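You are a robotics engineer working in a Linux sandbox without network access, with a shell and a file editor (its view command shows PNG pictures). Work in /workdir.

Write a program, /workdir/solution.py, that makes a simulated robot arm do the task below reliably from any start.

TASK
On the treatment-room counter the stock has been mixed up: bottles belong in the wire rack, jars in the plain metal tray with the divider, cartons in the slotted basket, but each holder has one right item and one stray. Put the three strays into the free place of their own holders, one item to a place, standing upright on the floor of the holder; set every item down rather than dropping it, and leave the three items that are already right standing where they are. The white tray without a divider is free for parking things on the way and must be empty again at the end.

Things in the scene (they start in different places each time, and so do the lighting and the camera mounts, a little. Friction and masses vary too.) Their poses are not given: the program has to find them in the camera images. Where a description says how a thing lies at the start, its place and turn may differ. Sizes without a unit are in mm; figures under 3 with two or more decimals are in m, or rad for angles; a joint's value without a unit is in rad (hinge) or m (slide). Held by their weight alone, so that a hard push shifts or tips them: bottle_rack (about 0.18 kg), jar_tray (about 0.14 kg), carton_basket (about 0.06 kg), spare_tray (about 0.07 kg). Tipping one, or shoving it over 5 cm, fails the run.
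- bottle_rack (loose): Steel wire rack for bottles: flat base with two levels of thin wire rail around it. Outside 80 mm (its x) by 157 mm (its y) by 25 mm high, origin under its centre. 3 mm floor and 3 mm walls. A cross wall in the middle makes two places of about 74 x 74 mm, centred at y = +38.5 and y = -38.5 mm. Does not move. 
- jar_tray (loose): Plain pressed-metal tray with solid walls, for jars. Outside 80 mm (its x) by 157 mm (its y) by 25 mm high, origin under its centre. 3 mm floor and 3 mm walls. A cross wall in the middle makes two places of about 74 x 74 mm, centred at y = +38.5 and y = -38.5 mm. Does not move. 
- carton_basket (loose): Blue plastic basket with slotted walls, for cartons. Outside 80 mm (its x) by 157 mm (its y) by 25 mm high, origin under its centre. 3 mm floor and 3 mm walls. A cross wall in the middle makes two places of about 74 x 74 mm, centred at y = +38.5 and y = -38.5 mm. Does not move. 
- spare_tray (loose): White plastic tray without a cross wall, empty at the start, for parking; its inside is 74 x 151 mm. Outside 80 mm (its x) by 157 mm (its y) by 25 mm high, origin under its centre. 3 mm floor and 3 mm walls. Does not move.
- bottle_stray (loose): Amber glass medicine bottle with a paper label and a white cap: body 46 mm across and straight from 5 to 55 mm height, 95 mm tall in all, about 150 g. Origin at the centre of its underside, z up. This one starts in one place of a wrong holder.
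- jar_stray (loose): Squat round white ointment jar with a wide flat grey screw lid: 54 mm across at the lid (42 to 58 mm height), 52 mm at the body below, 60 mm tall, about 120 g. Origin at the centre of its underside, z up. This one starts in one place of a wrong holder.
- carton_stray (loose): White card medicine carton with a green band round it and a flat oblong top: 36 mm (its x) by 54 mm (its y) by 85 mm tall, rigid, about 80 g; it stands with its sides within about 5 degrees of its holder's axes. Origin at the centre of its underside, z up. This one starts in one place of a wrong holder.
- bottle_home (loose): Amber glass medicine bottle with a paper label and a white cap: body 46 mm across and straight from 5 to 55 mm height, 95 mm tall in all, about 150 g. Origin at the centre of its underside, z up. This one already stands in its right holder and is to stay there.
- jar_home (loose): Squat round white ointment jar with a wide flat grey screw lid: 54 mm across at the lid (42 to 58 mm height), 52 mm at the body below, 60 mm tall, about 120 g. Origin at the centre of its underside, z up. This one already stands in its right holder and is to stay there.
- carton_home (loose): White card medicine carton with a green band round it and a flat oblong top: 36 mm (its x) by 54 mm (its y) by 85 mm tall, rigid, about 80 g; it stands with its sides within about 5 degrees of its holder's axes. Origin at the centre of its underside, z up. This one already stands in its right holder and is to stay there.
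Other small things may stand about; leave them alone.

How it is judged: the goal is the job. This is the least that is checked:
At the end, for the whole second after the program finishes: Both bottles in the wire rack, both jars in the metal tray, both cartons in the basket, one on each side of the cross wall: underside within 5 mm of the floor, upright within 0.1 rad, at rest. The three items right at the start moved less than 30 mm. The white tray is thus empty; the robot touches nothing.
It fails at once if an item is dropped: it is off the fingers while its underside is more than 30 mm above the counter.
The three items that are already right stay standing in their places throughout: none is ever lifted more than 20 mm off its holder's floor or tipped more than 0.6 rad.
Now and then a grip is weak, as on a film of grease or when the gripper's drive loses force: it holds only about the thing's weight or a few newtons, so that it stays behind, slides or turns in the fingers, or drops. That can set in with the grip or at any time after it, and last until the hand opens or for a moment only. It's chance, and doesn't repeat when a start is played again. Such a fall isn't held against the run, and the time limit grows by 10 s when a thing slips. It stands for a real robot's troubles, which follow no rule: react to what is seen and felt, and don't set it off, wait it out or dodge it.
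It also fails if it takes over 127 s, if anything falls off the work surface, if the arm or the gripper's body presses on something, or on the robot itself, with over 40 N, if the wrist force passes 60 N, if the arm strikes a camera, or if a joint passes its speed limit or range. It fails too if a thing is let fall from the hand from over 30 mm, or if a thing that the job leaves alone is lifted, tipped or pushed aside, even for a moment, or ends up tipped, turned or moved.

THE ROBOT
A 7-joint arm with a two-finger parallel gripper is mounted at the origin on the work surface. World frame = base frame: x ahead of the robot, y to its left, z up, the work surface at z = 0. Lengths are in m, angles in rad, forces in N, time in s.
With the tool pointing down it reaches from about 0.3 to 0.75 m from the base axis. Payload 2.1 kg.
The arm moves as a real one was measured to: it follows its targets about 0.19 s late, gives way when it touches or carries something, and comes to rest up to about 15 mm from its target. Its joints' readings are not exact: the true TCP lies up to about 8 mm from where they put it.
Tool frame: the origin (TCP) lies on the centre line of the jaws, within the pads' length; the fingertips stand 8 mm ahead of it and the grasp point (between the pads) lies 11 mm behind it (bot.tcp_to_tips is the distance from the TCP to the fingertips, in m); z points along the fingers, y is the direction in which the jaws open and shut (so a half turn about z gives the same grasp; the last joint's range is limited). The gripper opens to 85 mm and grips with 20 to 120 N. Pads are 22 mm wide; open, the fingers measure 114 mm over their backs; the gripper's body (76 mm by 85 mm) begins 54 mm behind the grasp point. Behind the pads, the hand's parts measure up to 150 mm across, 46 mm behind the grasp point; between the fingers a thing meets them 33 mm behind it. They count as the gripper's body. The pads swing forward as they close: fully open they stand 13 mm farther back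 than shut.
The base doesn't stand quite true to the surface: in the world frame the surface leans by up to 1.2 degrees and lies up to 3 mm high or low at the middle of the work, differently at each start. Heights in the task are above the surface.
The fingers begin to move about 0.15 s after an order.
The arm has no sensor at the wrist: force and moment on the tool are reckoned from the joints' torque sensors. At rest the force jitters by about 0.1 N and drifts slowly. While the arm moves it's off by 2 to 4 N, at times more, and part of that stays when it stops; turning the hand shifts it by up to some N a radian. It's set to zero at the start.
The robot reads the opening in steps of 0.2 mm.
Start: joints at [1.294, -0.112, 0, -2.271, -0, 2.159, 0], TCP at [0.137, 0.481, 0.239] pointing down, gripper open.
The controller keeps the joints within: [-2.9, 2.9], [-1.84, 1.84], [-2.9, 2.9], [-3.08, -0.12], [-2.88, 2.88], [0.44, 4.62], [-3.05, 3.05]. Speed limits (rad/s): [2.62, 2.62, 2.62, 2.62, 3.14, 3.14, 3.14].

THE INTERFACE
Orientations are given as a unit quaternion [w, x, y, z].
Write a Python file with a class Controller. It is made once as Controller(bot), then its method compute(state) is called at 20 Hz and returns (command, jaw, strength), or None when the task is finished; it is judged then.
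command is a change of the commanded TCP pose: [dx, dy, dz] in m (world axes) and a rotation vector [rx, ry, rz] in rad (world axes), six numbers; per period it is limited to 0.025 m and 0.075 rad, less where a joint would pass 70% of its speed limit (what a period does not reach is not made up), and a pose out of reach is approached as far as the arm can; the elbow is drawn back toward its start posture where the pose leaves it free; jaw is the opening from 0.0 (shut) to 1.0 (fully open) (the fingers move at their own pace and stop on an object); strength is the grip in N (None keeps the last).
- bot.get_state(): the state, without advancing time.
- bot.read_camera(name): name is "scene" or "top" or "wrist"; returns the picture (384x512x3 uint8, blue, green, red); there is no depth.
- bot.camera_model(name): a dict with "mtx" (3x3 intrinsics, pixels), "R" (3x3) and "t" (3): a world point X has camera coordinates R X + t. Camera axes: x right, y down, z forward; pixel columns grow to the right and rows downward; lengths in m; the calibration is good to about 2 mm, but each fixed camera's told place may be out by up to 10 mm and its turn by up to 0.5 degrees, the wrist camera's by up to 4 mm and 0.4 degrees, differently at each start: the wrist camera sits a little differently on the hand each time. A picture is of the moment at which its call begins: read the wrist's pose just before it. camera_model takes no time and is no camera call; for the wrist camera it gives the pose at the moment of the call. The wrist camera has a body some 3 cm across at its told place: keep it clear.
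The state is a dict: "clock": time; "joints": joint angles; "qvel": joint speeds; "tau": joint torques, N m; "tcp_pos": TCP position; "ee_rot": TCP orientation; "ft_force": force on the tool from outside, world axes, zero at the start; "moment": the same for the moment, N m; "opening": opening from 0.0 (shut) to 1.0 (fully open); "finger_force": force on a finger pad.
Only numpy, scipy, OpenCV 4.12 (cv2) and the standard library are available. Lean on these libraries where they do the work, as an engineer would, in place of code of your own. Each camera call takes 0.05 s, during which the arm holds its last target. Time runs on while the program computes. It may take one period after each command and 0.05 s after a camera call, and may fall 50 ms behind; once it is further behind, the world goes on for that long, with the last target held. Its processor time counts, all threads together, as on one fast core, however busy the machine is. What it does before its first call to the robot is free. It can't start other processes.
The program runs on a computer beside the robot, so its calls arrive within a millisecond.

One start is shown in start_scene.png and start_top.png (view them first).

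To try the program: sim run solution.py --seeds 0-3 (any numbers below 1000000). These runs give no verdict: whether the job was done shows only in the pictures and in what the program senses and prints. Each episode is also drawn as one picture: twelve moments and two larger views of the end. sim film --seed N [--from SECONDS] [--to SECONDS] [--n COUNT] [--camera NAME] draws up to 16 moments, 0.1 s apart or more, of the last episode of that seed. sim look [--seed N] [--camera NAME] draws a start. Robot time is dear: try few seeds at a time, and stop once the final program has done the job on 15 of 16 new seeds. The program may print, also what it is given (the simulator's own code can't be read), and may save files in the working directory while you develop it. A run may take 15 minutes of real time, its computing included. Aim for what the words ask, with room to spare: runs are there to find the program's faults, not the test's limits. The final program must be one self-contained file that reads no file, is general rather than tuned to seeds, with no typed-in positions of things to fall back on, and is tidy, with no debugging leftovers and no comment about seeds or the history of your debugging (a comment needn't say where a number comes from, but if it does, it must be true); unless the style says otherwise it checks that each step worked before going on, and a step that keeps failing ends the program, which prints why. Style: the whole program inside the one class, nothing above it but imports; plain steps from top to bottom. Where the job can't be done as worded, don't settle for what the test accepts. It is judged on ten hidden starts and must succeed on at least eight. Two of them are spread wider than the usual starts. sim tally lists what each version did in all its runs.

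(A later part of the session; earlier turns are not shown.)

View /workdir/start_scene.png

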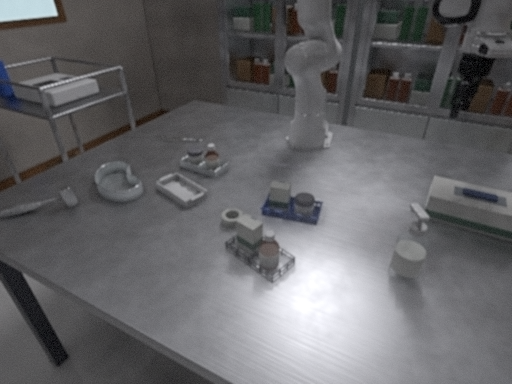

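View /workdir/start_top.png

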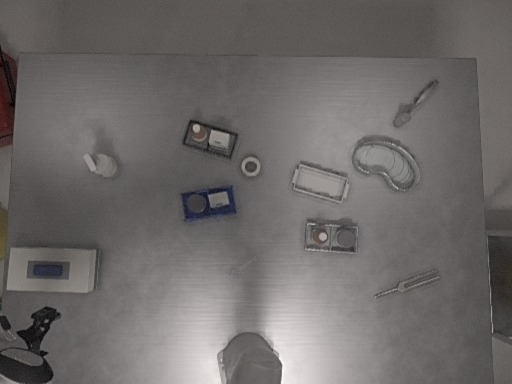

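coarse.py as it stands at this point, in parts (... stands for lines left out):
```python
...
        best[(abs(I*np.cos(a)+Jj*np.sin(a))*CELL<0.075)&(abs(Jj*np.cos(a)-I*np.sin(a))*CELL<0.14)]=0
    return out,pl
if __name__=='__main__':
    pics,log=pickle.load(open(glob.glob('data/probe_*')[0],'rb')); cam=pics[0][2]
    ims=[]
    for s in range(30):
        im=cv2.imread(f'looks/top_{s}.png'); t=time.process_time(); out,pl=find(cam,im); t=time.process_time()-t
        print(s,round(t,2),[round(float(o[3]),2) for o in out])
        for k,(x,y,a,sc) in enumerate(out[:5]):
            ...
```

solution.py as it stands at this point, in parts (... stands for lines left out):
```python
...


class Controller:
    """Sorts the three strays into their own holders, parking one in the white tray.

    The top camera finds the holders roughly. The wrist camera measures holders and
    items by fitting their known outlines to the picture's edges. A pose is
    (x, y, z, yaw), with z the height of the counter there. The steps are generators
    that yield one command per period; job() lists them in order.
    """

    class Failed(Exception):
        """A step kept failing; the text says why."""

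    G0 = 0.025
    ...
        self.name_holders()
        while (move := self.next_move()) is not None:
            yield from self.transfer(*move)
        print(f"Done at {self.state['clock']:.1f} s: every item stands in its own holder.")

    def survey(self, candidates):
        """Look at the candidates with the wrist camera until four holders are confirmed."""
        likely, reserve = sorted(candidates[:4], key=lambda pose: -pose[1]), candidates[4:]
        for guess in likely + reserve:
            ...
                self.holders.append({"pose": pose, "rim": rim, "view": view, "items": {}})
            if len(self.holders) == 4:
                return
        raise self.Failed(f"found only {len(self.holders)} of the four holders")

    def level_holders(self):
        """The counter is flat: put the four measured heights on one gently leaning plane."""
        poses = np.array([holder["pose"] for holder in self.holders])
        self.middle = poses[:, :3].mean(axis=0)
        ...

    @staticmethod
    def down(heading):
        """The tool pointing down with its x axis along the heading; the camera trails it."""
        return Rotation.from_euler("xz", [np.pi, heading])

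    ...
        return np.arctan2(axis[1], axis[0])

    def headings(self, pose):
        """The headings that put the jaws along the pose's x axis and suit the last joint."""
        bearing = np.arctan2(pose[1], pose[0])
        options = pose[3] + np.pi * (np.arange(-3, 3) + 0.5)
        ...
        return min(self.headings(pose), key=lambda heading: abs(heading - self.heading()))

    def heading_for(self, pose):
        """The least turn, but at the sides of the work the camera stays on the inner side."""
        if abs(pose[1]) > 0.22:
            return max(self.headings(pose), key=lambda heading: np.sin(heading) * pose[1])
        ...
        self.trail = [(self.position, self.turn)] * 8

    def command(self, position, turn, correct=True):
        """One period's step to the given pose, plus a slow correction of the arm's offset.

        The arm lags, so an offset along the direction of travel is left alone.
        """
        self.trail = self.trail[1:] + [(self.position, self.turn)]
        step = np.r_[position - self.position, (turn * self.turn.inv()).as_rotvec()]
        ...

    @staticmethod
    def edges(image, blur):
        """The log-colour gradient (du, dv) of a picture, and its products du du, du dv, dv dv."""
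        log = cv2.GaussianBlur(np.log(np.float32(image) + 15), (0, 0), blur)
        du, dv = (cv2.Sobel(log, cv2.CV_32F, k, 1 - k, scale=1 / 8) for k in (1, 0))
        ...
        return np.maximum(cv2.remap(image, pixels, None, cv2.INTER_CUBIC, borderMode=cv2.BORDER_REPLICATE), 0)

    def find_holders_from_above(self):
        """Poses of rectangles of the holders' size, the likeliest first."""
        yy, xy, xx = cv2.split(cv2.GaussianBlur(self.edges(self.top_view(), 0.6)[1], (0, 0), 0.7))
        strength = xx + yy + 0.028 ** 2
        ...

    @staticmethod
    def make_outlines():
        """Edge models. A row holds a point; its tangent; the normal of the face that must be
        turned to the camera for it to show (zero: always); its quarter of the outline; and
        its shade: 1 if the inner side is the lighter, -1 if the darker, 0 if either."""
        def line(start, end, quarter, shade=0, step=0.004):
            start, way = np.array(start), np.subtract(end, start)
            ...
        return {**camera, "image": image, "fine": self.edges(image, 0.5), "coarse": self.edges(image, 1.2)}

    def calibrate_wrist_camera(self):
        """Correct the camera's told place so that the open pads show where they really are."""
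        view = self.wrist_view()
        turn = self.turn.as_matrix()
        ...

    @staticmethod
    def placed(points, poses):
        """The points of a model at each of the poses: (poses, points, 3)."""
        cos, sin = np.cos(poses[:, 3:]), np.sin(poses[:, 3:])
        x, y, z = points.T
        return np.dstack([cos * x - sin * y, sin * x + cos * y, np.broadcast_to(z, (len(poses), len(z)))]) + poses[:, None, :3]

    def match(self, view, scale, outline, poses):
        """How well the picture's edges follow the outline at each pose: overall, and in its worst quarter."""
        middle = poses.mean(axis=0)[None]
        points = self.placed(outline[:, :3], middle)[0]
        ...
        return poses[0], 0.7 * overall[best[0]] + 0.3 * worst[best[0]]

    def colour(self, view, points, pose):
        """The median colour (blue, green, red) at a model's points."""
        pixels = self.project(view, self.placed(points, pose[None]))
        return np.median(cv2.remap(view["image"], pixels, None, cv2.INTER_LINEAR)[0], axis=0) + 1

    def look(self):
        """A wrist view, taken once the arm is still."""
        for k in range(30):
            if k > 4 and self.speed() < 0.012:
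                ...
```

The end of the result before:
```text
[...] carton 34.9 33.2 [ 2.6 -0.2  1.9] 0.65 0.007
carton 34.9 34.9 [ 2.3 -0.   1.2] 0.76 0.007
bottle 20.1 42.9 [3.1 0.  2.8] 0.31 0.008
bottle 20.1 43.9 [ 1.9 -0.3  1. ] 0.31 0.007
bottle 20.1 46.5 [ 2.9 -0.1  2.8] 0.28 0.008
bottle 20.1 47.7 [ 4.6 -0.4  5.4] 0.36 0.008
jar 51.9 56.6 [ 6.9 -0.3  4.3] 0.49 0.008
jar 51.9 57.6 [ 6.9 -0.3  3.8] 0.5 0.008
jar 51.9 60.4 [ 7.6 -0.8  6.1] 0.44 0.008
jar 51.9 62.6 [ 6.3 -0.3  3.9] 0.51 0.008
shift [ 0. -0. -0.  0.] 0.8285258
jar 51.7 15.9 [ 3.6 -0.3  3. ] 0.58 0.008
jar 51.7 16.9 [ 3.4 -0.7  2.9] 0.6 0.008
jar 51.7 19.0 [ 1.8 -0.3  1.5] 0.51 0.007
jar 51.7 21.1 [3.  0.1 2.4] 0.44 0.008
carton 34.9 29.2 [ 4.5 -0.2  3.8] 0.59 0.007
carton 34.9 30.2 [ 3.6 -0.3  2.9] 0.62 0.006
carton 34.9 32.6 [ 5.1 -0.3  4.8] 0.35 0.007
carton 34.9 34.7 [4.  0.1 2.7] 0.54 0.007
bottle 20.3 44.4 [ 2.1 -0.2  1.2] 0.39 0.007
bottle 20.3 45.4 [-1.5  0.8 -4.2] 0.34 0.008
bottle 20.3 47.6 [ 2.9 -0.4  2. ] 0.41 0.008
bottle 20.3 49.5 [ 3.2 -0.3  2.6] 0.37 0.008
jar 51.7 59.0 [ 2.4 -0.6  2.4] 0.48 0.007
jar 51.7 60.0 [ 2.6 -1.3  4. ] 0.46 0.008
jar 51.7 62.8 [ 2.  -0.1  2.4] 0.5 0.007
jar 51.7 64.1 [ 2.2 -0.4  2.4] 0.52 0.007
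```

```bash
cd /workdir; cat > off3.py <<'E'
import pickle,glob,cv2,numpy as np,time,sys
from solution import Controller
np.set_printoptions(precision=1,suppress=True,linewidth=170)
class B:
    def camera_model(s,n): return s.cam
    def read_camera(s,n): return s.im
H={'data/r_224164.pkl':[('tray',[0.654,0.256,0.0089,-0.1925]),('tray',[0.6872,-0.099,0.0084,-0.3368]),('basket',[0.4614,0.2122,0.0104,0.183 ])],
'data/r_224163.pkl':[('tray',[0.6782,-0.0528,0.0013,0.4066]),('tray',[0.4893,-0.1025,0.0065,0.0455]),('basket',[0.5425,0.2133,0.005,-0.0445])]}
for f in H:
    pics,log=pickle.load(open(f,'rb')); b=B(); c=Controller(b)
    W=[p for p in pics if p[0]=='wrist']
    _,c.state,b.cam,b.im=W[0]; c.start_motion(); c.calibrate_wrist_camera()
    for nm,h in H[f]:
      h=np.array(h); print(nm)
      for n,st,b.cam,b.im in W[1:]:
        v=c.wrist_view(); q=c.project(v,h[:3]+[0,0,.025])
        if 40<q[0]<470 and 50<q[1]<270:
            p,sc=c.fit(v,nm,h,0.008,rise=0.012,swing=0.03)
            if sc>0.33: print('  %.1f'%st['clock'],(-v['R'].T@v['t']-h[:3])*1000,(p-h)*1000,round(sc,2))
E
OMP_NUM_THREADS=1 python3 off3.py
```

```text
shift [ 0. -0. -0.  0.] 0.8285258
tray
  3.7 [ -7.9 -50.1 291.6] [ 0.   0.  -0.1  0.6] 0.66
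  5.8 [-181.4  -99.5  295.6] [-1.8  6.5  5.7  9.8] 0.44
  13.4 [-179.8 -161.9  305.6] [-2.7  4.7  5.6  2.4] 0.61
  16.9 [-169.4 -157.5  275.1] [-3.9  5.5  5.2  9. ] 0.44
  21.1 [ -20.5 -112.2  212. ] [-2.6  1.8 -2.8  4.1] 0.39
  24.9 [ -23.6 -113.7  308.4] [-0.3  0.6  0.   4.3] 0.62
  32.6 [-171.  -157.1  314.5] [-2.4  4.   6.   3.3] 0.51
  38.4 [-174.4 -157.7  306.1] [-3.6  4.2  7.3  2.8] 0.43
  55.4 [  -6.5 -116.7  302.6] [-0.1 -0.1  0.3  2.7] 0.62
tray
  10.8 [-14.2 -50.1 292. ] [-0.1 -0.1 -0.3  0. ] 0.6
  30.2 [-219.7  -35.3  296.3] [-7.3  6.4 11.   4.4] 0.33
  40.7 [ -33.2 -101.4  299.9] [-1.4 -0.6 -1.7  3.7] 0.5
  47.6 [-224.3  -38.5  334.5] [-7.9  5.6 14.5  6.8] 0.39
  53.2 [-219.4  -38.7  305. ] [-8.3  6.8 13.1  7.8] 0.42
  67.8 [ -40.3 -108.8  303.6] [-1.2 -0.5 -0.7  5.9] 0.48
basket
  5.8 [ 11.2 -55.7 294.1] [ 0.   0.   0.  -0.4] 0.51
  13.4 [  12.8 -118.1  304.1] [-1.  -1.3 -0.8 -1.2] 0.54
  19.0 [169.4 -68.6 293.1] [-0.9 -5.4 -7.1 -4.3] 0.44
  24.9 [169.  -69.9 306.9] [-0.5 -5.8 -6.8 -6.5] 0.44
  34.7 [  21.1 -112.5  232.2] [-2.6  0.3 -1.7 -1.8] 0.48
  38.4 [  18.2 -113.9  304.6] [ 0.8 -1.2 -0.1 17. ] 0.56
shift [0. 0. 0. 0.] 0.78104925
tray
  8.2 [  6.9 -32.1 299.7] [0. 0. 0. 1.] 0.68
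  10.3 [-202.1  -81.   304.5] [1.  4.3 0.  8.7] 0.47
  19.9 [ 16.7 -33.7 291.7] [ 0.1  0.2 -0.3 -5. ] 0.45
  22.1 [ 11.  -34.8 214.7] [-0.3  2.3  0.1 -1.4] 0.35
  24.4 [ 13.2 -35.4 179.7] [-0.8  3.1  0.5  0.9] 0.44
  25.7 [  9.7 -34.9 304.2] [ 0.3  0.2  0.5 -1.2] 0.61
  40.6 [-192.4  -93.3  308.7] [0.6 4.  0.  5.7] 0.41
  43.9 [-184.2  -90.1  322.5] [0.1 2.8 0.6 9.3] 0.55
  53.1 [ 14.1 -28.7 303.7] [ 0.5 -0.3 -0.9 -1.8] 0.62
  56.6 [ 15.4 -35.8 180.5] [-0.8  3.   0.8  0. ] 0.36
  57.6 [ 17.1 -35.9 275. ] [ 0.   0.4 -1.2  0. ] 0.43
  60.4 [-190.3  -86.7  296.1] [0.5 4.4 0.5 9. ] 0.49
  66.2 [-194.3  -86.1  311.2] [0.8 3.9 0.  9. ] 0.53
tray
  8.2 [195.8  17.6 294.5] [ 2.  -2.6 -2.4 -7.7] 0.42
  10.3 [-13.2 -31.3 299.3] [0.1 0.  0.2 0. ] 0.74
  19.9 [205.6  16.  286.5] [ 1.8 -2.3 -2.9 -9.5] 0.42
  25.7 [198.6  14.8 299. ] [ 2.1 -2.6 -2.5 -5.5] 0.41
  40.6 [ -3.5 -43.6 303.5] [-0.3 -0.5 -0.7 -1.4] 0.7
  42.9 [  3.1 -40.7 222.1] [-0.6  2.4 -0.1  2.3] 0.47
  43.9 [  4.7 -40.4 317.3] [-0.2 -1.3 -0.3 -2.3] 0.46
  53.1 [203.   21.  298.5] [ 2.3 -2.5 -2.4 -7.6] 0.51
  60.4 [ -1.4 -37.  290.9] [-0.1  0.4 -0.1  0. ] 0.44
  62.6 [ -0.8 -37.3 210.3] [-0.6  2.8 -0.8  5.6] 0.38
  64.8 [  2.8 -37.7 178.8] [-1.   3.4 -1.7  2.6] 0.45
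  66.2 [ -5.4 -36.4 306. ] [-0.1 -0.6 -0.2  0. ] 0.65
basket
  5.7 [-14.5 -41.4 296.1] [ 0.  -0.1  0.3  0. ] 0.51
  12.9 [  0.3 -36.2 299.4] [ 0.6 -0.5 -0.6  0. ] 0.54
  17.4 [ -2.2 -37.3 271.4] [-0.4  0.4  0.6 -3.5] 0.36
  27.7 [-108.4  -63.   306.6] [-1.9  3.8  2.8  5. ] 0.45
  31.3 [-99.2 -60.6 301. ] [-0.9  3.7  1.5  9.5] 0.45
  33.2 [ -5.  -36.6 315.5] [ 0.7 -0.2 -0.4 -1.2] 0.34
  38.7 [ -4.9 -37.5 303.1] [ 3.2  0.9  0.3 -2.7] 0.41
```

```bash
cd /workdir; cp solution.py v1.py; cat > solution.py <<'E'
import itertools
from types import SimpleNamespace

import cv2
import numpy as np
from scipy.spatial.transform import Rotation


class Controller:
    """Sorts the three strays into their own holders, parking one in the white tray.

    The top camera finds the holders roughly. The wrist camera measures holders and
    items by fitting their known outlines to the picture's edges. A pose is
    (x, y, z, yaw), with z the height of what the thing stands on. The steps are
    generators that yield one command per period; job() lists them in order.
    """

    class Failed(Exception):
        """A step kept failing; the text says why."""

    PERIOD = 0.05
    FULL_OPENING = 0.085
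    GRIP_FORCE = 50.0
    TRIES = 4
    FLOOR = 0.003
    RIM = 0.025
    PLACE_OFFSET = 0.0385
    # Heights above the counter: of the TCP when looking, of an item's underside when carried.
    HOVER = 0.17
    LOW_CARRY = 0.052
    HIGH_CARRY = 0.125
    # Per kind of item: its size, and the TCP's height above its underside, the width
    # between the pads and the open jaws' gap for its grip. A bottle is held by its cap.
    HEIGHT = {"bottle": 0.095, "jar": 0.060, "carton": 0.085}
    RADIUS = {"bottle": 0.023, "jar": 0.027, "carton": 0.032}
    GRIP_HEIGHT = {"bottle": 0.084, "jar": 0.039, "carton": 0.058}
    GRIP_WIDTH = {"bottle": 0.021, "jar": 0.053, "carton": 0.035}
    OPEN_GAP = {"bottle": 0.052, "jar": 0.080, "carton": 0.064}
    # Per kind of item that a holder is for: its name and the outline of its rim.
    HOLDER_NAME = {"bottle": "wire rack", "jar": "metal tray", "carton": "basket", None: "white tray"}
    RIM_OF = {"bottle": "rack", "jar": "tray", "carton": "basket", None: "tray"}
    # The plan of the counter that the top picture is resampled to.
    CELL = 0.003
    PLAN_ORIGIN = np.array([0.15, -0.54])
    PLAN_SHAPE = (240, 360)

    def __init__(self, bot):
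        cv2.setNumThreads(1)
        self.bot = bot
        self.outlines = self.make_outlines()
        self.camera_shift = np.zeros(3)
        self.holders, self.items = [], []
        self.jaw = 1.0
        self.state = None
        self.steps = self.job()

    def compute(self, state):
        self.last_state, self.state = self.state, state
        try:
            return next(self.steps, None)
        except self.Failed as reason:
            print(f"Stopped at {state['clock']:.1f} s: {reason}.")
            return None

    # ------------------------------------------------------------------ the job

    def job(self):
        self.start_motion()
        self.calibrate_wrist_camera()
        plan_edges = self.plan_edges()
        yield from self.survey(self.find_holders_from_above(plan_edges))
        self.level_holders()
        self.name_holders_and_items()
        self.map_counter(plan_edges)
        while (move := self.next_move()) is not None:
            yield from self.transfer(*move)
        print(f"Done at {self.state['clock']:.1f} s: every item stands in its own holder.")

    def survey(self, candidates):
        """Look at the candidates with the wrist camera until four holders are confirmed."""
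        likely, reserve = sorted(candidates[:4], key=lambda pose: -pose[1]), candidates[4:]
        for guess in likely + reserve:
            view = yield from self.look_at(guess, self.heading_for(guess), beyond=0.015)
            fits = {rim: self.fit(view, rim, guess, 0.026, rise=0.012, swing=0.06)
                    for rim in ("tray", "rack", "basket")}
            blue, _, red = self.colour(view, self.outlines["tray"][:, :3], fits["basket"][0])
            rim = "basket" if blue > 1.3 * red else max(("tray", "rack"), key=lambda rim: fits[rim][1])
            pose, score = fits[rim]
            print("holder", rim, np.round(pose, 4), {k: round(float(v[1]), 2) for k, v in fits.items()}, round(blue / red, 2))  # DEV
            if score > 0.33:
                self.holders.append(SimpleNamespace(pose=pose, rim=rim, view=view))
            if len(self.holders) == 4:
                return
        raise self.Failed(f"found only {len(self.holders)} of the four holders")

    def level_holders(self):
        """The counter is flat: put the four measured heights on one gently leaning plane."""
        centres = np.array([holder.pose[:3] for holder in self.holders])
        self.middle = centres.mean(axis=0)
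        spread, heights = (centres - self.middle)[:, :2], (centres - self.middle)[:, 2]
        self.slope = np.linalg.solve(spread.T @ spread + 0.1 ** 2 * np.eye(2), spread.T @ heights)
        for holder in self.holders:
            holder.pose, _ = self.fit(holder.view, holder.rim, self.on_counter(holder.pose), 0.004, swing=0.03)

    def name_holders_and_items(self):
        """Choose the arrangement allowed by the task that fits the four pictures best."""
        found = [{(side, kind): self.find_in_place(holder.view, kind, self.place_pose(holder, side))
                  for side in (1, -1) for kind in self.HEIGHT} for holder in self.holders]
        arrangements = []
        for kinds, cycle, sides in itertools.product(
                itertools.permutations(self.RIM_OF),
                (["bottle", "jar", "carton"], ["bottle", "carton", "jar"]),
                itertools.product((1, -1), repeat=4)):
            contents = [{side: kind, -side: cycle[cycle.index(kind) - 1]} if kind else {}
                        for kind, side in zip(kinds, sides)]
            score = sum(fits[entry][1] for fits, content in zip(found, contents) for entry in content.items())
            score += sum(0.3 * (holder.rim == self.RIM_OF[kind]) for holder, kind in zip(self.holders, kinds))
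            arrangements.append((score, kinds, contents))
        _, kinds, contents = max(arrangements, key=lambda arrangement: arrangement[0])
        print("margin", np.round(sorted({round(float(a[0]), 3) for a in arrangements})[-2:], 2), [(k, round(float(f[s, k][1]), 2)) for f, c in zip(found, contents) for s, k in c.items()])  # DEV
        for holder, fits, own_kind, content in zip(self.holders, found, kinds, contents):
            holder.kind, holder.rim = own_kind, self.RIM_OF[own_kind]
            for side, kind in content.items():
                pose, score = fits[side, kind]
                if score < 0.22:
                    raise self.Failed(f"can't make out a {kind} in the {self.HOLDER_NAME[own_kind]}")
                self.items.append(SimpleNamespace(kind=kind, pose=pose, holder=holder, side=side, misses=0))

    def next_move(self):
        """A stray whose own holder has room goes there; failing that, the squattest is parked.

        An item that slipped has no holder and comes first, wherever it stands.
        """
        own = {holder.kind: holder for holder in self.holders}
        strays = [item for item in self.items if item.holder is None]
        strays = strays or [item for item in self.items if item.holder is not own[item.kind]]
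        for item in strays:
            for side in {1, -1} - {other.side for other in self.items if other.holder is own[item.kind]}:
                return item, own[item.kind], side
        return (min(strays, key=lambda item: self.HEIGHT[item.kind]), own[None], 0) if strays else None

    def transfer(self, item, target, side):
        """One try at moving an item; afterwards its record says where it really is."""
        if item.holder is None:
            view = yield from self.look_at(target.pose, self.heading_for(target.pose), beyond=0.015)
            self.measure_holder(view, target)
        place = self.place_pose(target, side)
        yield from self.sight(item)
        height, via = self.plan_route(item, place)
        item.holder = None
        trouble = ((yield from self.grip(item))
                   or (yield from self.lift(item, height))
                   or (yield from self.carry(item, place, height, via))
                   or (yield from self.set_down(item, place)))
        yield from self.let_go(item)
        trouble = trouble or (yield from self.check_placed(item, target, side))
        if trouble:
            print(f"{self.state['clock']:.1f} s: the {item.kind} {trouble}.")
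            item.misses += 1
            if item.misses == self.TRIES:
                raise self.Failed(f"the {item.kind} could not be moved in {self.TRIES} tries")
            yield from self.search(item)

    # ------------------------------------------------------------------ the steps of a transfer
    # Those that can go wrong return what went wrong, or None.

    def sight(self, item):
        """Measure the item from straight above, with the hand turned as it will grip."""
        for _ in range(self.TRIES):
            view = yield from self.look_at(item.pose, self.heading_for(item.pose))
            pose, score = self.fit(view, item.kind, item.pose, 0.012, swing=0.06 * (item.kind == "carton"))
            print("sight", item.kind, np.round(pose, 3), np.round(1000 * (pose - item.pose), 1), round(score, 2), round(self.state["clock"], 1))  # DEV
            if score > 0.22:
                item.pose = pose
                return
        raise self.Failed(f"the {item.kind} is no longer where it was seen")

    def grip(self, item):
        turn = self.down(self.nearest_heading(item.pose))
        self.jaw = self.OPEN_GAP[item.kind] / self.FULL_OPENING
        yield from self.move(item.pose[:3] + [0, 0, self.HEIGHT[item.kind] + 0.03], turn)
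        yield from self.settle(0.004)
        at_rest = self.state["ft_force"][2]
        at_grip = item.pose[:3] + [0, 0, self.GRIP_HEIGHT[item.kind]]
        blocked = lambda: self.state["ft_force"][2] - at_rest > 10
        if (yield from self.move(at_grip, turn, speed=0.09, until=blocked)) or (yield from self.settle(0.002, blocked)):
            return "could not be reached"
        self.jaw = 0.0
        yield from self.wait_for_fingers()
        if not self.holds(item):
            return "was not caught"
        self.note_grip(item)

    def lift(self, item, height):
        start = self.position
        top = self.on_counter(item.pose)[:3] + [0, 0, height + self.GRIP_HEIGHT[item.kind]]
        lost = lambda: not self.holds(item)
        if (yield from self.move(top, self.turn, speed=0.15, until=lost)) or (yield from self.settle(0.008, lost)):
            return "slipped from the fingers on lifting"
        if self.slide(item) > 0.007:
            yield from self.lower(item, start[2])
            return "slid in the fingers on lifting"

    def carry(self, item, place, height, via):
        above = np.r_[place[:2], self.on_counter(place)[2] + height + self.GRIP_HEIGHT[item.kind]]
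        turn = self.down(self.heading_for(place))
        lost = lambda: not self.holds(item)
        if (yield from self.move(above, turn, speed=0.25, via=via, until=lost)) or (yield from self.settle(0.004, lost)):
            return "slipped from the fingers on the way"

    def set_down(self, item, place):
        seated = place[2] + self.GRIP_HEIGHT[item.kind]
        for _ in range(2):
            if not (yield from self.lower(item, seated)):
                return "slipped from the fingers on lowering"
            gap = self.state["tcp_pos"][2] - seated - self.slide(item)
            print("contact", np.round(1000 * (self.state["tcp_pos"] - np.r_[place[:2], seated]), 1), round(gap * 1000, 1))  # DEV
            if gap < 0.012:
                return None
            yield from self.move(self.position + [0, 0, 0.035], self.turn, speed=0.1)
            yield from self.settle(0.002)
        raise self.Failed(f"the {item.kind} keeps meeting something above the holder's floor")

    def lower(self, item, seated):
        """Go down until the item is felt to stand; False if it left the fingers first.

        A weak grip yields without much force, so the hand stops a little below its expected height anyway.
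        """
        forces, speed = [], 0.0
        while self.holds(item):
            forces.append(self.state["ft_force"][2])
            left = self.state["tcp_pos"][2] - seated
            if left < -0.008 or np.mean(forces[-2:]) - np.median(forces) > 4.5:
                yield self.command(self.position + [0, 0, 0.003], self.turn, correct=False)
                return True
            speed = min(speed + 0.015, np.clip(2 * (left - 0.035), 0.028, 0.1))
            yield self.command(self.position - [0, 0, speed * self.PERIOD], self.turn)
        return False

    def let_go(self, item):
        """Open the hand where it is and rise clear."""
        self.parted_at = np.array(self.state["tcp_pos"])
        self.jaw = self.OPEN_GAP[item.kind] / self.FULL_OPENING
        yield from self.wait_for_fingers()
        yield from self.move(np.r_[self.position[:2], max(self.position[2], self.middle[2] + self.HOVER)], self.turn, speed=0.25)
        self.jaw = 1.0

    def check_placed(self, item, target, side):
        view = yield from self.look()
        self.measure_holder(view, target)
        place = self.place_pose(target, side)
        pose, score = self.find_in_place(view, item.kind, place)
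        print("placed", item.kind, np.round(1000 * (pose - place), 1), round(score, 2), round(self.state["clock"], 1))  # DEV
        if score < 0.26:
            return f"is not seen standing in the {self.HOLDER_NAME[target.kind]}"
        item.pose, item.holder, item.side = pose, target, side

    def search(self, item):
        """Find the item again near where it parted from the hand."""
        guess = self.on_counter(np.r_[self.parted_at, self.heading() + np.pi / 2]) + [0, 0, self.FLOOR / 2, 0]
        view = yield from self.look_at(guess, self.heading())
        others = [other.pose for other in self.items if other is not item]
        pose, score = self.fit(view, item.kind, guess, 0.06, swing=1.56 * (item.kind == "carton"), avoid=others)
        print("search", np.round(pose, 3), round(score, 2))  # DEV
        if score < 0.3:
            raise self.Failed(f"the {item.kind} is not seen standing near where it slipped")
        if item.kind != "carton":
            pose[3] = self.roomiest_yaw(item, pose)
        item.pose = pose

    def holds(self, item):
        return abs(self.gap() - self.GRIP_WIDTH[item.kind]) < 0.005

    def note_grip(self, item):
        """Remember where the item sits in the hand."""
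        view = self.wrist_view()
        guess = np.r_[view["tcp"] - [0, 0, self.GRIP_HEIGHT[item.kind]], item.pose[3]]
        pose, _ = self.fit(view, item.kind, guess, 0.006)
        self.in_hand = view["turn"].inv().apply(pose[:3] - view["tcp"])

    def slide(self, item):
        """How far the item has slid down in the fingers since it was gripped."""
        view = self.wrist_view()
        slides = np.arange(0, 0.036, 0.001)
        held = np.r_[view["tcp"] + view["turn"].apply(self.in_hand), self.heading() + np.pi / 2]
        scores, _ = self.match(view, "coarse", self.outlines[item.kind], held - np.outer(slides, [0, 0, 1, 0]))
        print("   slide", scores.argmax(), round(scores[0], 2), round(scores.max(), 2), round(self.gap() * 1000, 1), round(self.state["finger_force"], 1))  # DEV
        return slides[scores.argmax()] if scores.max() > scores[:4].max() + 0.05 else 0.0

    # ------------------------------------------------------------------ geometry and routes

    def on_counter(self, pose):
        return np.r_[pose[:2], self.middle[2] + self.slope @ (pose[:2] - self.middle[:2]), pose[3]]

    def place_pose(self, holder, side):
        offset, yaw = side * self.PLACE_OFFSET, holder.pose[3]
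        return holder.pose + [-np.sin(yaw) * offset, np.cos(yaw) * offset, self.FLOOR, 0]

    @staticmethod
    def in_frame(points, pose):
        cos, sin = np.cos(pose[3]), np.sin(pose[3])
        return (points - pose[:2]) @ [[cos, -sin], [sin, cos]]

    @staticmethod
    def down(heading):
        """The tool pointing down with its x axis along the heading; the camera trails it."""
        return Rotation.from_euler("xz", [np.pi, heading])

    def heading(self, turn=None):
        jaws = (self.turn if turn is None else turn).apply([0, 1, 0])
        return np.arctan2(jaws[0], -jaws[1])

    @staticmethod
    def headings(pose):
        """The headings that put the jaws along the pose's x axis and suit the last joint."""
        bearing = np.arctan2(pose[1], pose[0])
        options = pose[3] + np.pi * (np.arange(-3, 3) + 0.5)
        return [heading for heading in options if abs(heading - bearing) < 2.65 and abs(heading) < 2.9]

    def nearest_heading(self, pose):
        return min(self.headings(pose), key=lambda heading: abs(heading - self.heading()))

    def heading_for(self, pose):
        """The least turn, but at the sides of the work the camera stays on the inner side."""
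        if abs(pose[1]) > 0.22:
            return max(self.headings(pose), key=lambda heading: np.sin(heading) * pose[1])
        return self.nearest_heading(pose)

    def clearance(self, points, item):
        """The distance from points on the plan to the nearest item other than this one."""
        return np.min([np.linalg.norm(points - other.pose[:2], axis=-1) - self.RADIUS[other.kind]
                       for other in self.items if other is not item], axis=0)

    def roomiest_yaw(self, item, pose):
        """The jaws' direction that keeps the fingers farthest from the other items."""
        yaws = np.radians(np.arange(-90, 90, 10))
        reach = 0.05 * np.c_[np.cos(yaws), np.sin(yaws)]
        room = np.minimum(self.clearance(pose[:2] + reach, item), self.clearance(pose[:2] - reach, item))
        return yaws[np.argmax(np.minimum(room, 0.07) - 0.002 * abs(yaws))]

    @staticmethod
    def curve(controls, shares):
        """Points of cubic Bezier curves, from their four control points."""
        s = shares[:, None]
        return np.hstack([(1 - s) ** 3, 3 * s * (1 - s) ** 2, 3 * s * s * (1 - s), s ** 3]) @ controls

    def plan_route(self, item, place):
        """A carrying height and two control points for the way to the place.

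        The way keeps over bare counter as far as it can, and is low if nothing
        stands in it, so that an item that slips does little harm.
        """
        start, goal, radius = item.pose[:2], place[:2], self.RADIUS[item.kind]
        angles = np.radians(np.arange(0, 360, 30))
        pulls = np.vstack([length * np.c_[np.cos(angles), np.sin(angles)] for length in (0.06, 0.13, 0.22)])
        controls = np.array([[start, start + out, goal + back, goal] for out in pulls for back in pulls])
        points = self.curve(controls, np.linspace(0, 1, 50))
        strides = np.diff(points, axis=1)
        lengths = np.linalg.norm(strides, axis=2)
        bends = abs(np.diff(np.unwrap(np.arctan2(strides[..., 1], strides[..., 0]), axis=1), axis=1))
        points = points[:, 1:]
        cells = np.clip(np.round((points - self.PLAN_ORIGIN) / self.CELL).astype(int), 0, np.subtract(self.PLAN_SHAPE, 1))
        to_holder, to_clutter = (room[cells[..., 0], cells[..., 1]] - radius for room in (self.to_holder, self.to_clutter))
        to_item = self.clearance(points, item) - radius

        hazard = sum(weight * np.clip(0.5 - room / 0.02, 0, 1) for weight, room in ((3, to_holder), (5, to_clutter), (5, to_item)))
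        cost = np.sum(lengths * (1 + hazard), axis=1) + 0.03 * bends.sum(axis=1) + 0.3 * bends.max(axis=1)
        reach = np.linalg.norm(points, axis=2)
        ends = np.array([start, goal])
        widest = max(0.25, abs(ends[:, 1]).max() + 0.02)
        farthest = max(0.72, np.linalg.norm(ends, axis=1).max() + 0.01)
        cost += 10 * np.any((reach < 0.33) | (reach > farthest) | (abs(points[..., 1]) > widest), axis=1)

        # Near its ends the way need only draw away from the neighbours.
        needed = np.min([self.clearance(end, item) - radius - 0.003 + 0.25 * np.linalg.norm(points - end, axis=2)
                         for end in ends], axis=0)
        low = np.all((to_item > np.minimum(needed, 0.03)) & (to_clutter > 0.008), axis=1)
        best = np.argmin(cost + 0.5 * ~low)
        print("route", low[best], round(cost[best], 2), round(lengths[best].sum(), 2), round(float(np.linalg.norm(goal - start)), 2))  # DEV
        return self.LOW_CARRY if low[best] else self.HIGH_CARRY, controls[best, 1:3]

    # ------------------------------------------------------------------ motion

    def start_motion(self):
        self.position = np.array(self.state["tcp_pos"])
        self.turn = Rotation.from_quat(self.state["ee_rot"], scalar_first=True)
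        self.trail = [(self.position, self.turn)] * 8

    def command(self, position, turn, correct=True):
        """One period's step to the given pose, plus a slow correction of the arm's offset.

        The arm lags, so an offset along the direction of travel is left alone.
        """
        self.trail = self.trail[1:] + [(self.position, self.turn)]
        step = np.r_[position - self.position, (turn * self.turn.inv()).as_rotvec()]
        self.position, self.turn = position, turn
        if correct:
            (first, first_turn), (due, due_turn) = self.trail[0], self.trail[-4]
            actual = Rotation.from_quat(self.state["ee_rot"], scalar_first=True)
            errors = (due - self.state["tcp_pos"], (due_turn * actual.inv()).as_rotvec())
            travels = (position - first, (turn * first_turn.inv()).as_rotvec())
            for k, (error, travel, still) in enumerate(zip(errors, travels, (0.002, 0.01))):
                step[3 * k:3 * k + 3] += 0.13 * (error - travel * (travel @ error) / (travel @ travel + still ** 2))
        return step, self.jaw, self.GRIP_FORCE

    def move(self, position, turn, speed=0.4, via=None, until=None):
        """A smooth move, straight or bent by two control points; True if until() cut it short."""
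        controls = np.linspace(self.position, position, 4)
        if via is not None:
            controls[1:3, :2] = via
        start_turn = self.turn
        twist = np.array([0, 0, self.heading(turn) - self.heading()])
        tilt = (turn * (Rotation.from_rotvec(twist) * start_turn).inv()).as_rotvec()
        angle = np.linalg.norm(twist) + np.linalg.norm(tilt)
        ease = lambda count: (lambda s: s * s * (3 - 2 * s))(np.linspace(0, 1, count + 1))
        trial = self.curve(controls, ease(40))
        top_speed, top_acceleration = (40 ** n * np.linalg.norm(np.diff(trial, n, axis=0), axis=1).max() for n in (1, 2))
        duration = max(top_speed / speed, np.sqrt(top_acceleration / 0.8), angle / 0.9, np.sqrt(2 * angle))
        shares = ease(int(duration / self.PERIOD) + 1)[1:]
        for share, point in zip(shares, self.curve(controls, shares)):
            if until and until():
                return True
            yield self.command(point, Rotation.from_rotvec(share * tilt) * Rotation.from_rotvec(share * twist) * start_turn)
        return False

    def settle(self, tolerance, until=None):
        """Wait up to 2 s for the arm to come to rest near its target; True if until() cut it short."""
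        for count in range(40):
            if until and until():
                return True
            error = np.linalg.norm(self.state["tcp_pos"] - self.position)
            if count > 2 and error < tolerance and self.speed() < 0.008 + 3 * min(tolerance, 0.004):
                break
            yield self.command(self.position, self.turn)
        return False

    def speed(self):
        way = np.linalg.norm(self.state["tcp_pos"] - self.last_state["tcp_pos"])
        return way / (self.state["clock"] - self.last_state["clock"])

    def gap(self):
        return self.state["opening"] * self.FULL_OPENING

    def wait_for_fingers(self):
        gaps = []
        while len(gaps) < 7 or (np.ptp(gaps[-3:]) > 0.0003 and len(gaps) < 50):
            yield self.command(self.position, self.turn, correct=False)
            gaps.append(self.gap())

    def look(self):
        """A wrist view, taken once the arm is still."""
        yield from self.settle(0.02)
        return self.wrist_view()

    def look_at(self, pose, heading, beyond=0.0):
        hover = pose[:3] + [beyond * np.cos(heading), beyond * np.sin(heading), self.HOVER]
        yield from self.move(hover, self.down(heading))
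        return (yield from self.look())

    # ------------------------------------------------------------------ top camera

    @staticmethod
    def project(camera, points):
        pixels = points @ (camera["mtx"] @ camera["R"]).T + camera["mtx"] @ camera["t"]
        return (pixels[..., :2] / pixels[..., 2:]).astype(np.float32)

    @staticmethod
    def edges(image, blur):
        """The log-colour gradient (du, dv) of a picture, and its products du du, du dv, dv dv."""
        log = cv2.GaussianBlur(np.log(np.float32(image) + 15), (0, 0), blur)
        du, dv = (cv2.Sobel(log, cv2.CV_32F, k, 1 - k, scale=1 / 8) for k in (1, 0))
        parts = [cv2.transform(part, np.full((1, 3), 1 / 3)) for part in (du, dv, du * du, du * dv, dv * dv)]
        return cv2.merge(parts[:2]), cv2.merge(parts[2:])

    def plan_points(self):
        return self.PLAN_ORIGIN + self.CELL * np.moveaxis(np.indices(self.PLAN_SHAPE), 0, -1)

    def plan_edges(self):
        """Gradient products of the top picture, averaged against noise and resampled to the plan."""
        image = np.mean([self.bot.read_camera("top") for _ in range(3)], axis=0, dtype=np.float32)
        points = np.dstack([self.plan_points(), np.full(self.PLAN_SHAPE, self.RIM)])
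        pixels = self.project(self.bot.camera_model("top"), points)
        plan = cv2.remap(image, pixels, None, cv2.INTER_CUBIC, borderMode=cv2.BORDER_REPLICATE)
        return cv2.split(cv2.GaussianBlur(self.edges(np.maximum(plan, 0), 0.6)[1], (0, 0), 0.7))

    def find_holders_from_above(self, plan_edges):
        """Poses of rectangles of the holders' size, the likeliest first."""
        yy, xy, xx = plan_edges
        strength = xx + yy + 0.028 ** 2
        best, yaws = np.zeros(self.PLAN_SHAPE), np.zeros(self.PLAN_SHAPE)
        window = (np.moveaxis(np.indices((61, 61)), 0, -1) - 30) * self.CELL
        for yaw in np.radians(np.arange(-90, 90, 4)):
            aligned = np.float32(((xx - yy) * np.cos(2 * yaw) + 2 * xy * np.sin(2 * yaw)) / strength)
            x, y = np.moveaxis(self.in_frame(window, np.array([0, 0, 0, yaw])), -1, 0)
            walls = []
            for sign, across, along, offset, half in ((1, x, y, 0.0385, 0.075), (-1, y, x, 0.077, 0.037)):
                for side in (1, -1):
                    kernel = np.clip(1 - abs(across - side * offset) / self.CELL, 0, 1) * (abs(along) < half)
                    walls.append(cv2.filter2D(aligned, -1, np.float32(sign * kernel / kernel.sum())))
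            walls = np.maximum(walls, 0)
            score = (walls.mean(axis=0) + np.prod(walls + 0.02, axis=0) ** 0.25) / 2
            yaws[score > best] = yaw
            best = np.maximum(best, score)

        points = self.plan_points()
        reach = np.linalg.norm(points, axis=2)
        best[(reach < 0.28) | (reach > 0.78)] = 0
        poses, scores = [], []
        for _ in range(6):
            cell = np.unravel_index(best.argmax(), best.shape)
            poses.append(np.r_[points[cell], 0, yaws[cell]])
            scores.append(best[cell])
            best[np.all(abs(self.in_frame(points, poses[-1])) < [0.075, 0.14], axis=2)] = 0
        # The holders stand as a group, so a rectangle far from the rest is less likely one.
        centres = np.array(poses)[:, :2]
        distance = np.linalg.norm(centres - centres[:4].mean(axis=0), axis=1)
        return [poses[k] for k in np.argsort(1.5 * np.maximum(distance - 0.28, 0) - scores)]

    def map_counter(self, plan_edges):
        """Maps of the distance to the nearest holder, and to anything else with sharp edges."""
        def distance_to(mask):
            return self.CELL * cv2.distanceTransform(np.uint8(~mask), cv2.DIST_L2, 5)

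        points = self.plan_points()
        self.to_holder = distance_to(np.any(
            [np.all(abs(self.in_frame(points, holder.pose)) < [0.04, 0.08], axis=2) for holder in self.holders], axis=0))
        sharp = plan_edges[0] + plan_edges[2] > 0.06 ** 2
        self.to_clutter = distance_to(sharp & (self.to_holder > 0.028))

    # ------------------------------------------------------------------ wrist camera

    @staticmethod
    def make_outlines():
        """Edge models. A row holds a point; its tangent; the normal of the face that must be
        turned to the camera for it to show (zero: always); its quarter of the outline; and
        its shade: 1 if the inner side is the lighter, -1 if the darker, 0 if either."""
        def line(start, end, quarter, shade=0, step=0.004):
            start, way = np.array(start), np.subtract(end, start)
            count = int(np.linalg.norm(way) / step)
            return [[*(start + way * (k + 0.5) / count), *(way / np.linalg.norm(way)), 0, 0, 0, quarter, shade]
                    for k in range(count)]

        def oblong(x, y, z, shade=0, step=0.005):
            corners = [(x, y, z), (-x, y, z), (-x, -y, z), (x, -y, z)]
            return [row for k in range(4) for row in line(corners[k - 1], corners[k], k, shade, step)]

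        def ring(radius, z, count, shade=0, on_side=False):
            angles = (np.arange(count) + 0.5) * 2 * np.pi / count
            return [[radius * c, radius * s, z, -s, c, 0, c * on_side, s * on_side, 0, 4 * k // count, shade]
                    for k, (c, s) in enumerate(zip(np.cos(angles), np.sin(angles)))]

        pads = [row for k, y in enumerate((0.043, -0.043)) for row in
                line((-0.007, y, -0.005), (0.008, y, -0.005), k, step=0.0012)
                + line((0.011, y, -0.009), (0.011, y, -0.035), k + 2, step=0.002)
                + line((-0.009, 1.02 * y, -0.005), (-0.009, 1.14 * y, -0.005), k, step=0.0005)]
        cross_wire = (line((0.033, 0.0015, 0.025), (-0.033, 0.0015, 0.025), 1, -1)
                      + line((-0.033, -0.0015, 0.025), (0.033, -0.0015, 0.025), 3, -1))
        outlines = {
            "pads": pads,
            "tray": oblong(0.040, 0.0785, 0.025, 1) + oblong(0.037, 0.0755, 0.025, -1),
            "rack": oblong(0.040, 0.0785, 0.025, -1, step=0.003) + cross_wire,
            "basket": oblong(0.0425, 0.0785, 0.025) + oblong(0.037, 0.0755, 0.025, -1),
            "bottle": ring(0.0108, 0.095, 40, 1) + ring(0.0225, 0.054, 32),
            "jar": ring(0.0265, 0.058, 56) + ring(0.027, 0.042, 28, on_side=True),
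            "carton": oblong(0.018, 0.027, 0.085, 1, step=0.003),
        }
        return {name: np.array(rows) for name, rows in outlines.items()}

    def wrist_view(self):
        """A wrist picture with its camera model, the hand's pose and its edges at two scales."""
        state, camera = self.bot.get_state(), self.bot.camera_model("wrist")
        image = self.bot.read_camera("wrist")
        return {**camera, "t": camera["t"] + self.camera_shift, "image": image,
                "tcp": state["tcp_pos"], "turn": Rotation.from_quat(state["ee_rot"], scalar_first=True),
                "fine": self.edges(image, 0.5), "coarse": self.edges(image, 1.2)}

    def calibrate_wrist_camera(self):
        """Correct the camera's told place so that the open pads show where they really are."""
        view = self.wrist_view()
        in_tool = {**view, "R": view["R"] @ view["turn"].as_matrix(), "t": view["R"] @ view["tcp"] + view["t"]}
        shift, score = self.fit(in_tool, "pads", np.zeros(4), 0.006, rise=0.006)
        print("shift", np.round(shift * 1000, 1), round(score, 2))  # DEV
        if score > 0.4:
            self.camera_shift = in_tool["R"] @ shift[:3]

    @staticmethod
    def placed(points, poses):
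        """The points of a model at each of the poses: (poses, points, 3)."""
        cos, sin = np.cos(poses[:, 3:]), np.sin(poses[:, 3:])
        x, y, z = points.T
        return np.dstack([cos * x - sin * y, sin * x + cos * y, np.tile(z, (len(poses), 1))]) + poses[:, None, :3]

    def match(self, view, scale, outline, poses):
        """How well the picture's edges follow the outline at each pose: overall, and in its worst quarter."""
        middle = poses.mean(axis=0)[None]
        points = self.placed(outline[:, :3], middle)[0]
        normals = self.placed(outline[:, 6:9], middle * [0, 0, 0, 1])[0]
        shows = np.sum(normals * (-view["R"].T @ view["t"] - points), axis=1) >= 0
        outline, points = outline[shows], points[shows]
        ahead = self.placed(outline[:, :3] + 0.001 * outline[:, 3:6], middle)[0]
        tangent = self.project(view, ahead) - self.project(view, points)
        tu, tv = (tangent / np.linalg.norm(tangent, axis=1, keepdims=True)).T
        pixels = self.project(view, self.placed(outline[:, :3], poses))
        (du, dv), (uu, uv, vv) = (cv2.split(cv2.remap(part, pixels, None, cv2.INTER_LINEAR)) for part in view[scale])
        along = abs(uu * tu * tu + 2 * uv * tu * tv + vv * tv * tv)
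        quality = (np.sqrt(abs(uu + vv - along)) - np.sqrt(along)) / (np.sqrt(uu + vv) + 0.025)
        quality[(du * tv - dv * tu) * outline[:, 10] < 0] = 0
        quarters = np.float32(outline[:, 9:10] == np.arange(4))
        return quality.mean(axis=1), (quality @ (quarters / np.maximum(quarters.sum(axis=0), 1))).min(axis=1)

    def fit(self, view, name, guess, reach, rise=0.0, swing=0.0, avoid=()):
        """The pose near the guess, and away from those to avoid, that fits the outline best, and its score."""
        def lattice(centre, steps, counts):
            return centre + steps * (np.indices(2 * counts + 1).reshape(4, -1).T - counts)

        outline = self.outlines[name]
        spans = np.array([reach, reach, rise, swing])
        steps = np.array([0.002, 0.002, 0.006, 0.03]) * ([1.5, 1.5, 1, 4] if reach > 0.03 else 1)
        poses = lattice(guess, steps, np.round(spans / steps).astype(int))
        for taken in avoid:
            poses = poses[np.linalg.norm(poses[:, :2] - taken[:2], axis=1) > 0.035]
        scores = np.zeros(len(poses))
        for yaw in np.unique(poses[:, 3]):
            overall, worst = self.match(view, "coarse", outline[::2], poses[poses[:, 3] == yaw])
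            scores[poses[:, 3] == yaw] = overall + 0.4 * worst
        poses = poses[np.argsort(-scores)[:16]]
        poses = poses[abs(poses[:, 3] - poses[0, 3]) < 0.25]
        for scale in 0.4 * 0.7 ** np.arange(7):
            poses = np.vstack([lattice(pose, scale * steps, (spans > 0).astype(int)) for pose in poses])
            overall, worst = self.match(view, "fine", outline, poses)
            best = np.argsort(-overall)[:4]
            poses = poses[best]
        return poses[0], 0.7 * overall[best[0]] + 0.3 * worst[best[0]]

    def colour(self, view, points, pose):
        """The median colour (blue, green, red) at a model's points."""
        pixels = self.project(view, self.placed(points, pose[None]))
        return np.median(cv2.remap(view["image"], pixels, None, cv2.INTER_LINEAR)[0], axis=0)

    def measure_holder(self, view, holder):
        pose, score = self.fit(view, holder.rim, holder.pose, 0.024, swing=0.12)
        print("   holder", holder.kind, np.round((pose - holder.pose) * 1000, 1), round(score, 2))  # DEV
        if score > 0.3:
            holder.pose = pose

    def find_in_place(self, view, kind, place):
        """Fit an item to a holder's place; a carton may stand either way round."""
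        if kind != "carton":
            return self.fit(view, kind, place, 0.014)
        fits = [self.fit(view, kind, place + [0, 0, 0, yaw], 0.018, swing=0.12) for yaw in (0, np.pi / 2)]
        return max(fits, key=lambda fit: fit[1])
E
cat > off4.py <<'E'
import pickle,glob,cv2,numpy as np,time,sys
from types import SimpleNamespace as N
from solution import Controller
class B:
    def camera_model(s,n): return s.cam
    def read_camera(s,n): return s.im
pics,log=pickle.load(open(glob.glob('data/probe_*')[0],'rb')); b=B(); b.cam=pics[0][2]; c=Controller(b); ims=[]
for s in range(30):
    b.im=cv2.imread(f'looks/top_{s}.png'); pe=c.plan_edges(); H=c.find_holders_from_above(pe)
    c.holders=[N(pose=p) for p in H[:4]]; c.map_counter(pe)
    c.items=[N(kind='jar',pose=c.place_pose(h,sd)) for h in c.holders[1:] for sd in (1,-1)]
    im=cv2.remap(b.im,c.project(b.cam,np.dstack([c.plan_points(),np.full(c.PLAN_SHAPE,.025)])),None,1)
    im[c.to_clutter==0]=(0,0,255); im[(c.to_holder>0)&(c.to_holder<.004)]=(0,255,0)
    for it,pl in ((c.items[0],c.holders[0].pose),(c.items[3],c.items[4].pose)):
        if pl is c.items[4].pose: c.items.pop(4)
        t=time.process_time(); h,via=c.plan_route(it,pl); t=time.process_time()-t
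        P=(c.curve(np.array([it.pose[:2],*via,pl[:2]]),np.linspace(0,1,40))-c.PLAN_ORIGIN)/c.CELL
        cv2.polylines(im,[P[:,::-1].astype(np.int32)],False,(0,255,255) if h<.1 else (255,0,255),1)
    ims.append(im[::-1,::-1][10:210])
print(t)
cv2.imwrite('v1.png',np.vstack([np.hstack(ims[i*5:i*5+5]) for i in range(6)]))
E
OMP_NUM_THREADS=1 python3 off4.py | tail -22
```

View /workdir/v1.png

```text
route True 0.7 0.19 0.18
route True 0.7 0.16 0.15
route True 0.86 0.33 0.3
route True 0.63 0.19 0.18
route True 0.69 0.2 0.17
route True 0.7 0.2 0.18
route True 0.72 0.24 0.22
route True 0.93 0.37 0.36
route False 1.5 0.5 0.37
route True 0.65 0.16 0.15
route False 2.84 0.9 0.89
route False 0.9 0.19 0.19
route False 0.95 0.4 0.28
route True 0.66 0.16 0.16
route True 0.73 0.26 0.26
route True 0.89 0.31 0.31
route True 0.7 0.25 0.25
route True 1.09 0.42 0.16
route True 0.61 0.15 0.15
route True 0.8 0.31 0.3
route False 1.62 0.67 0.56
0.01852153100000109
```

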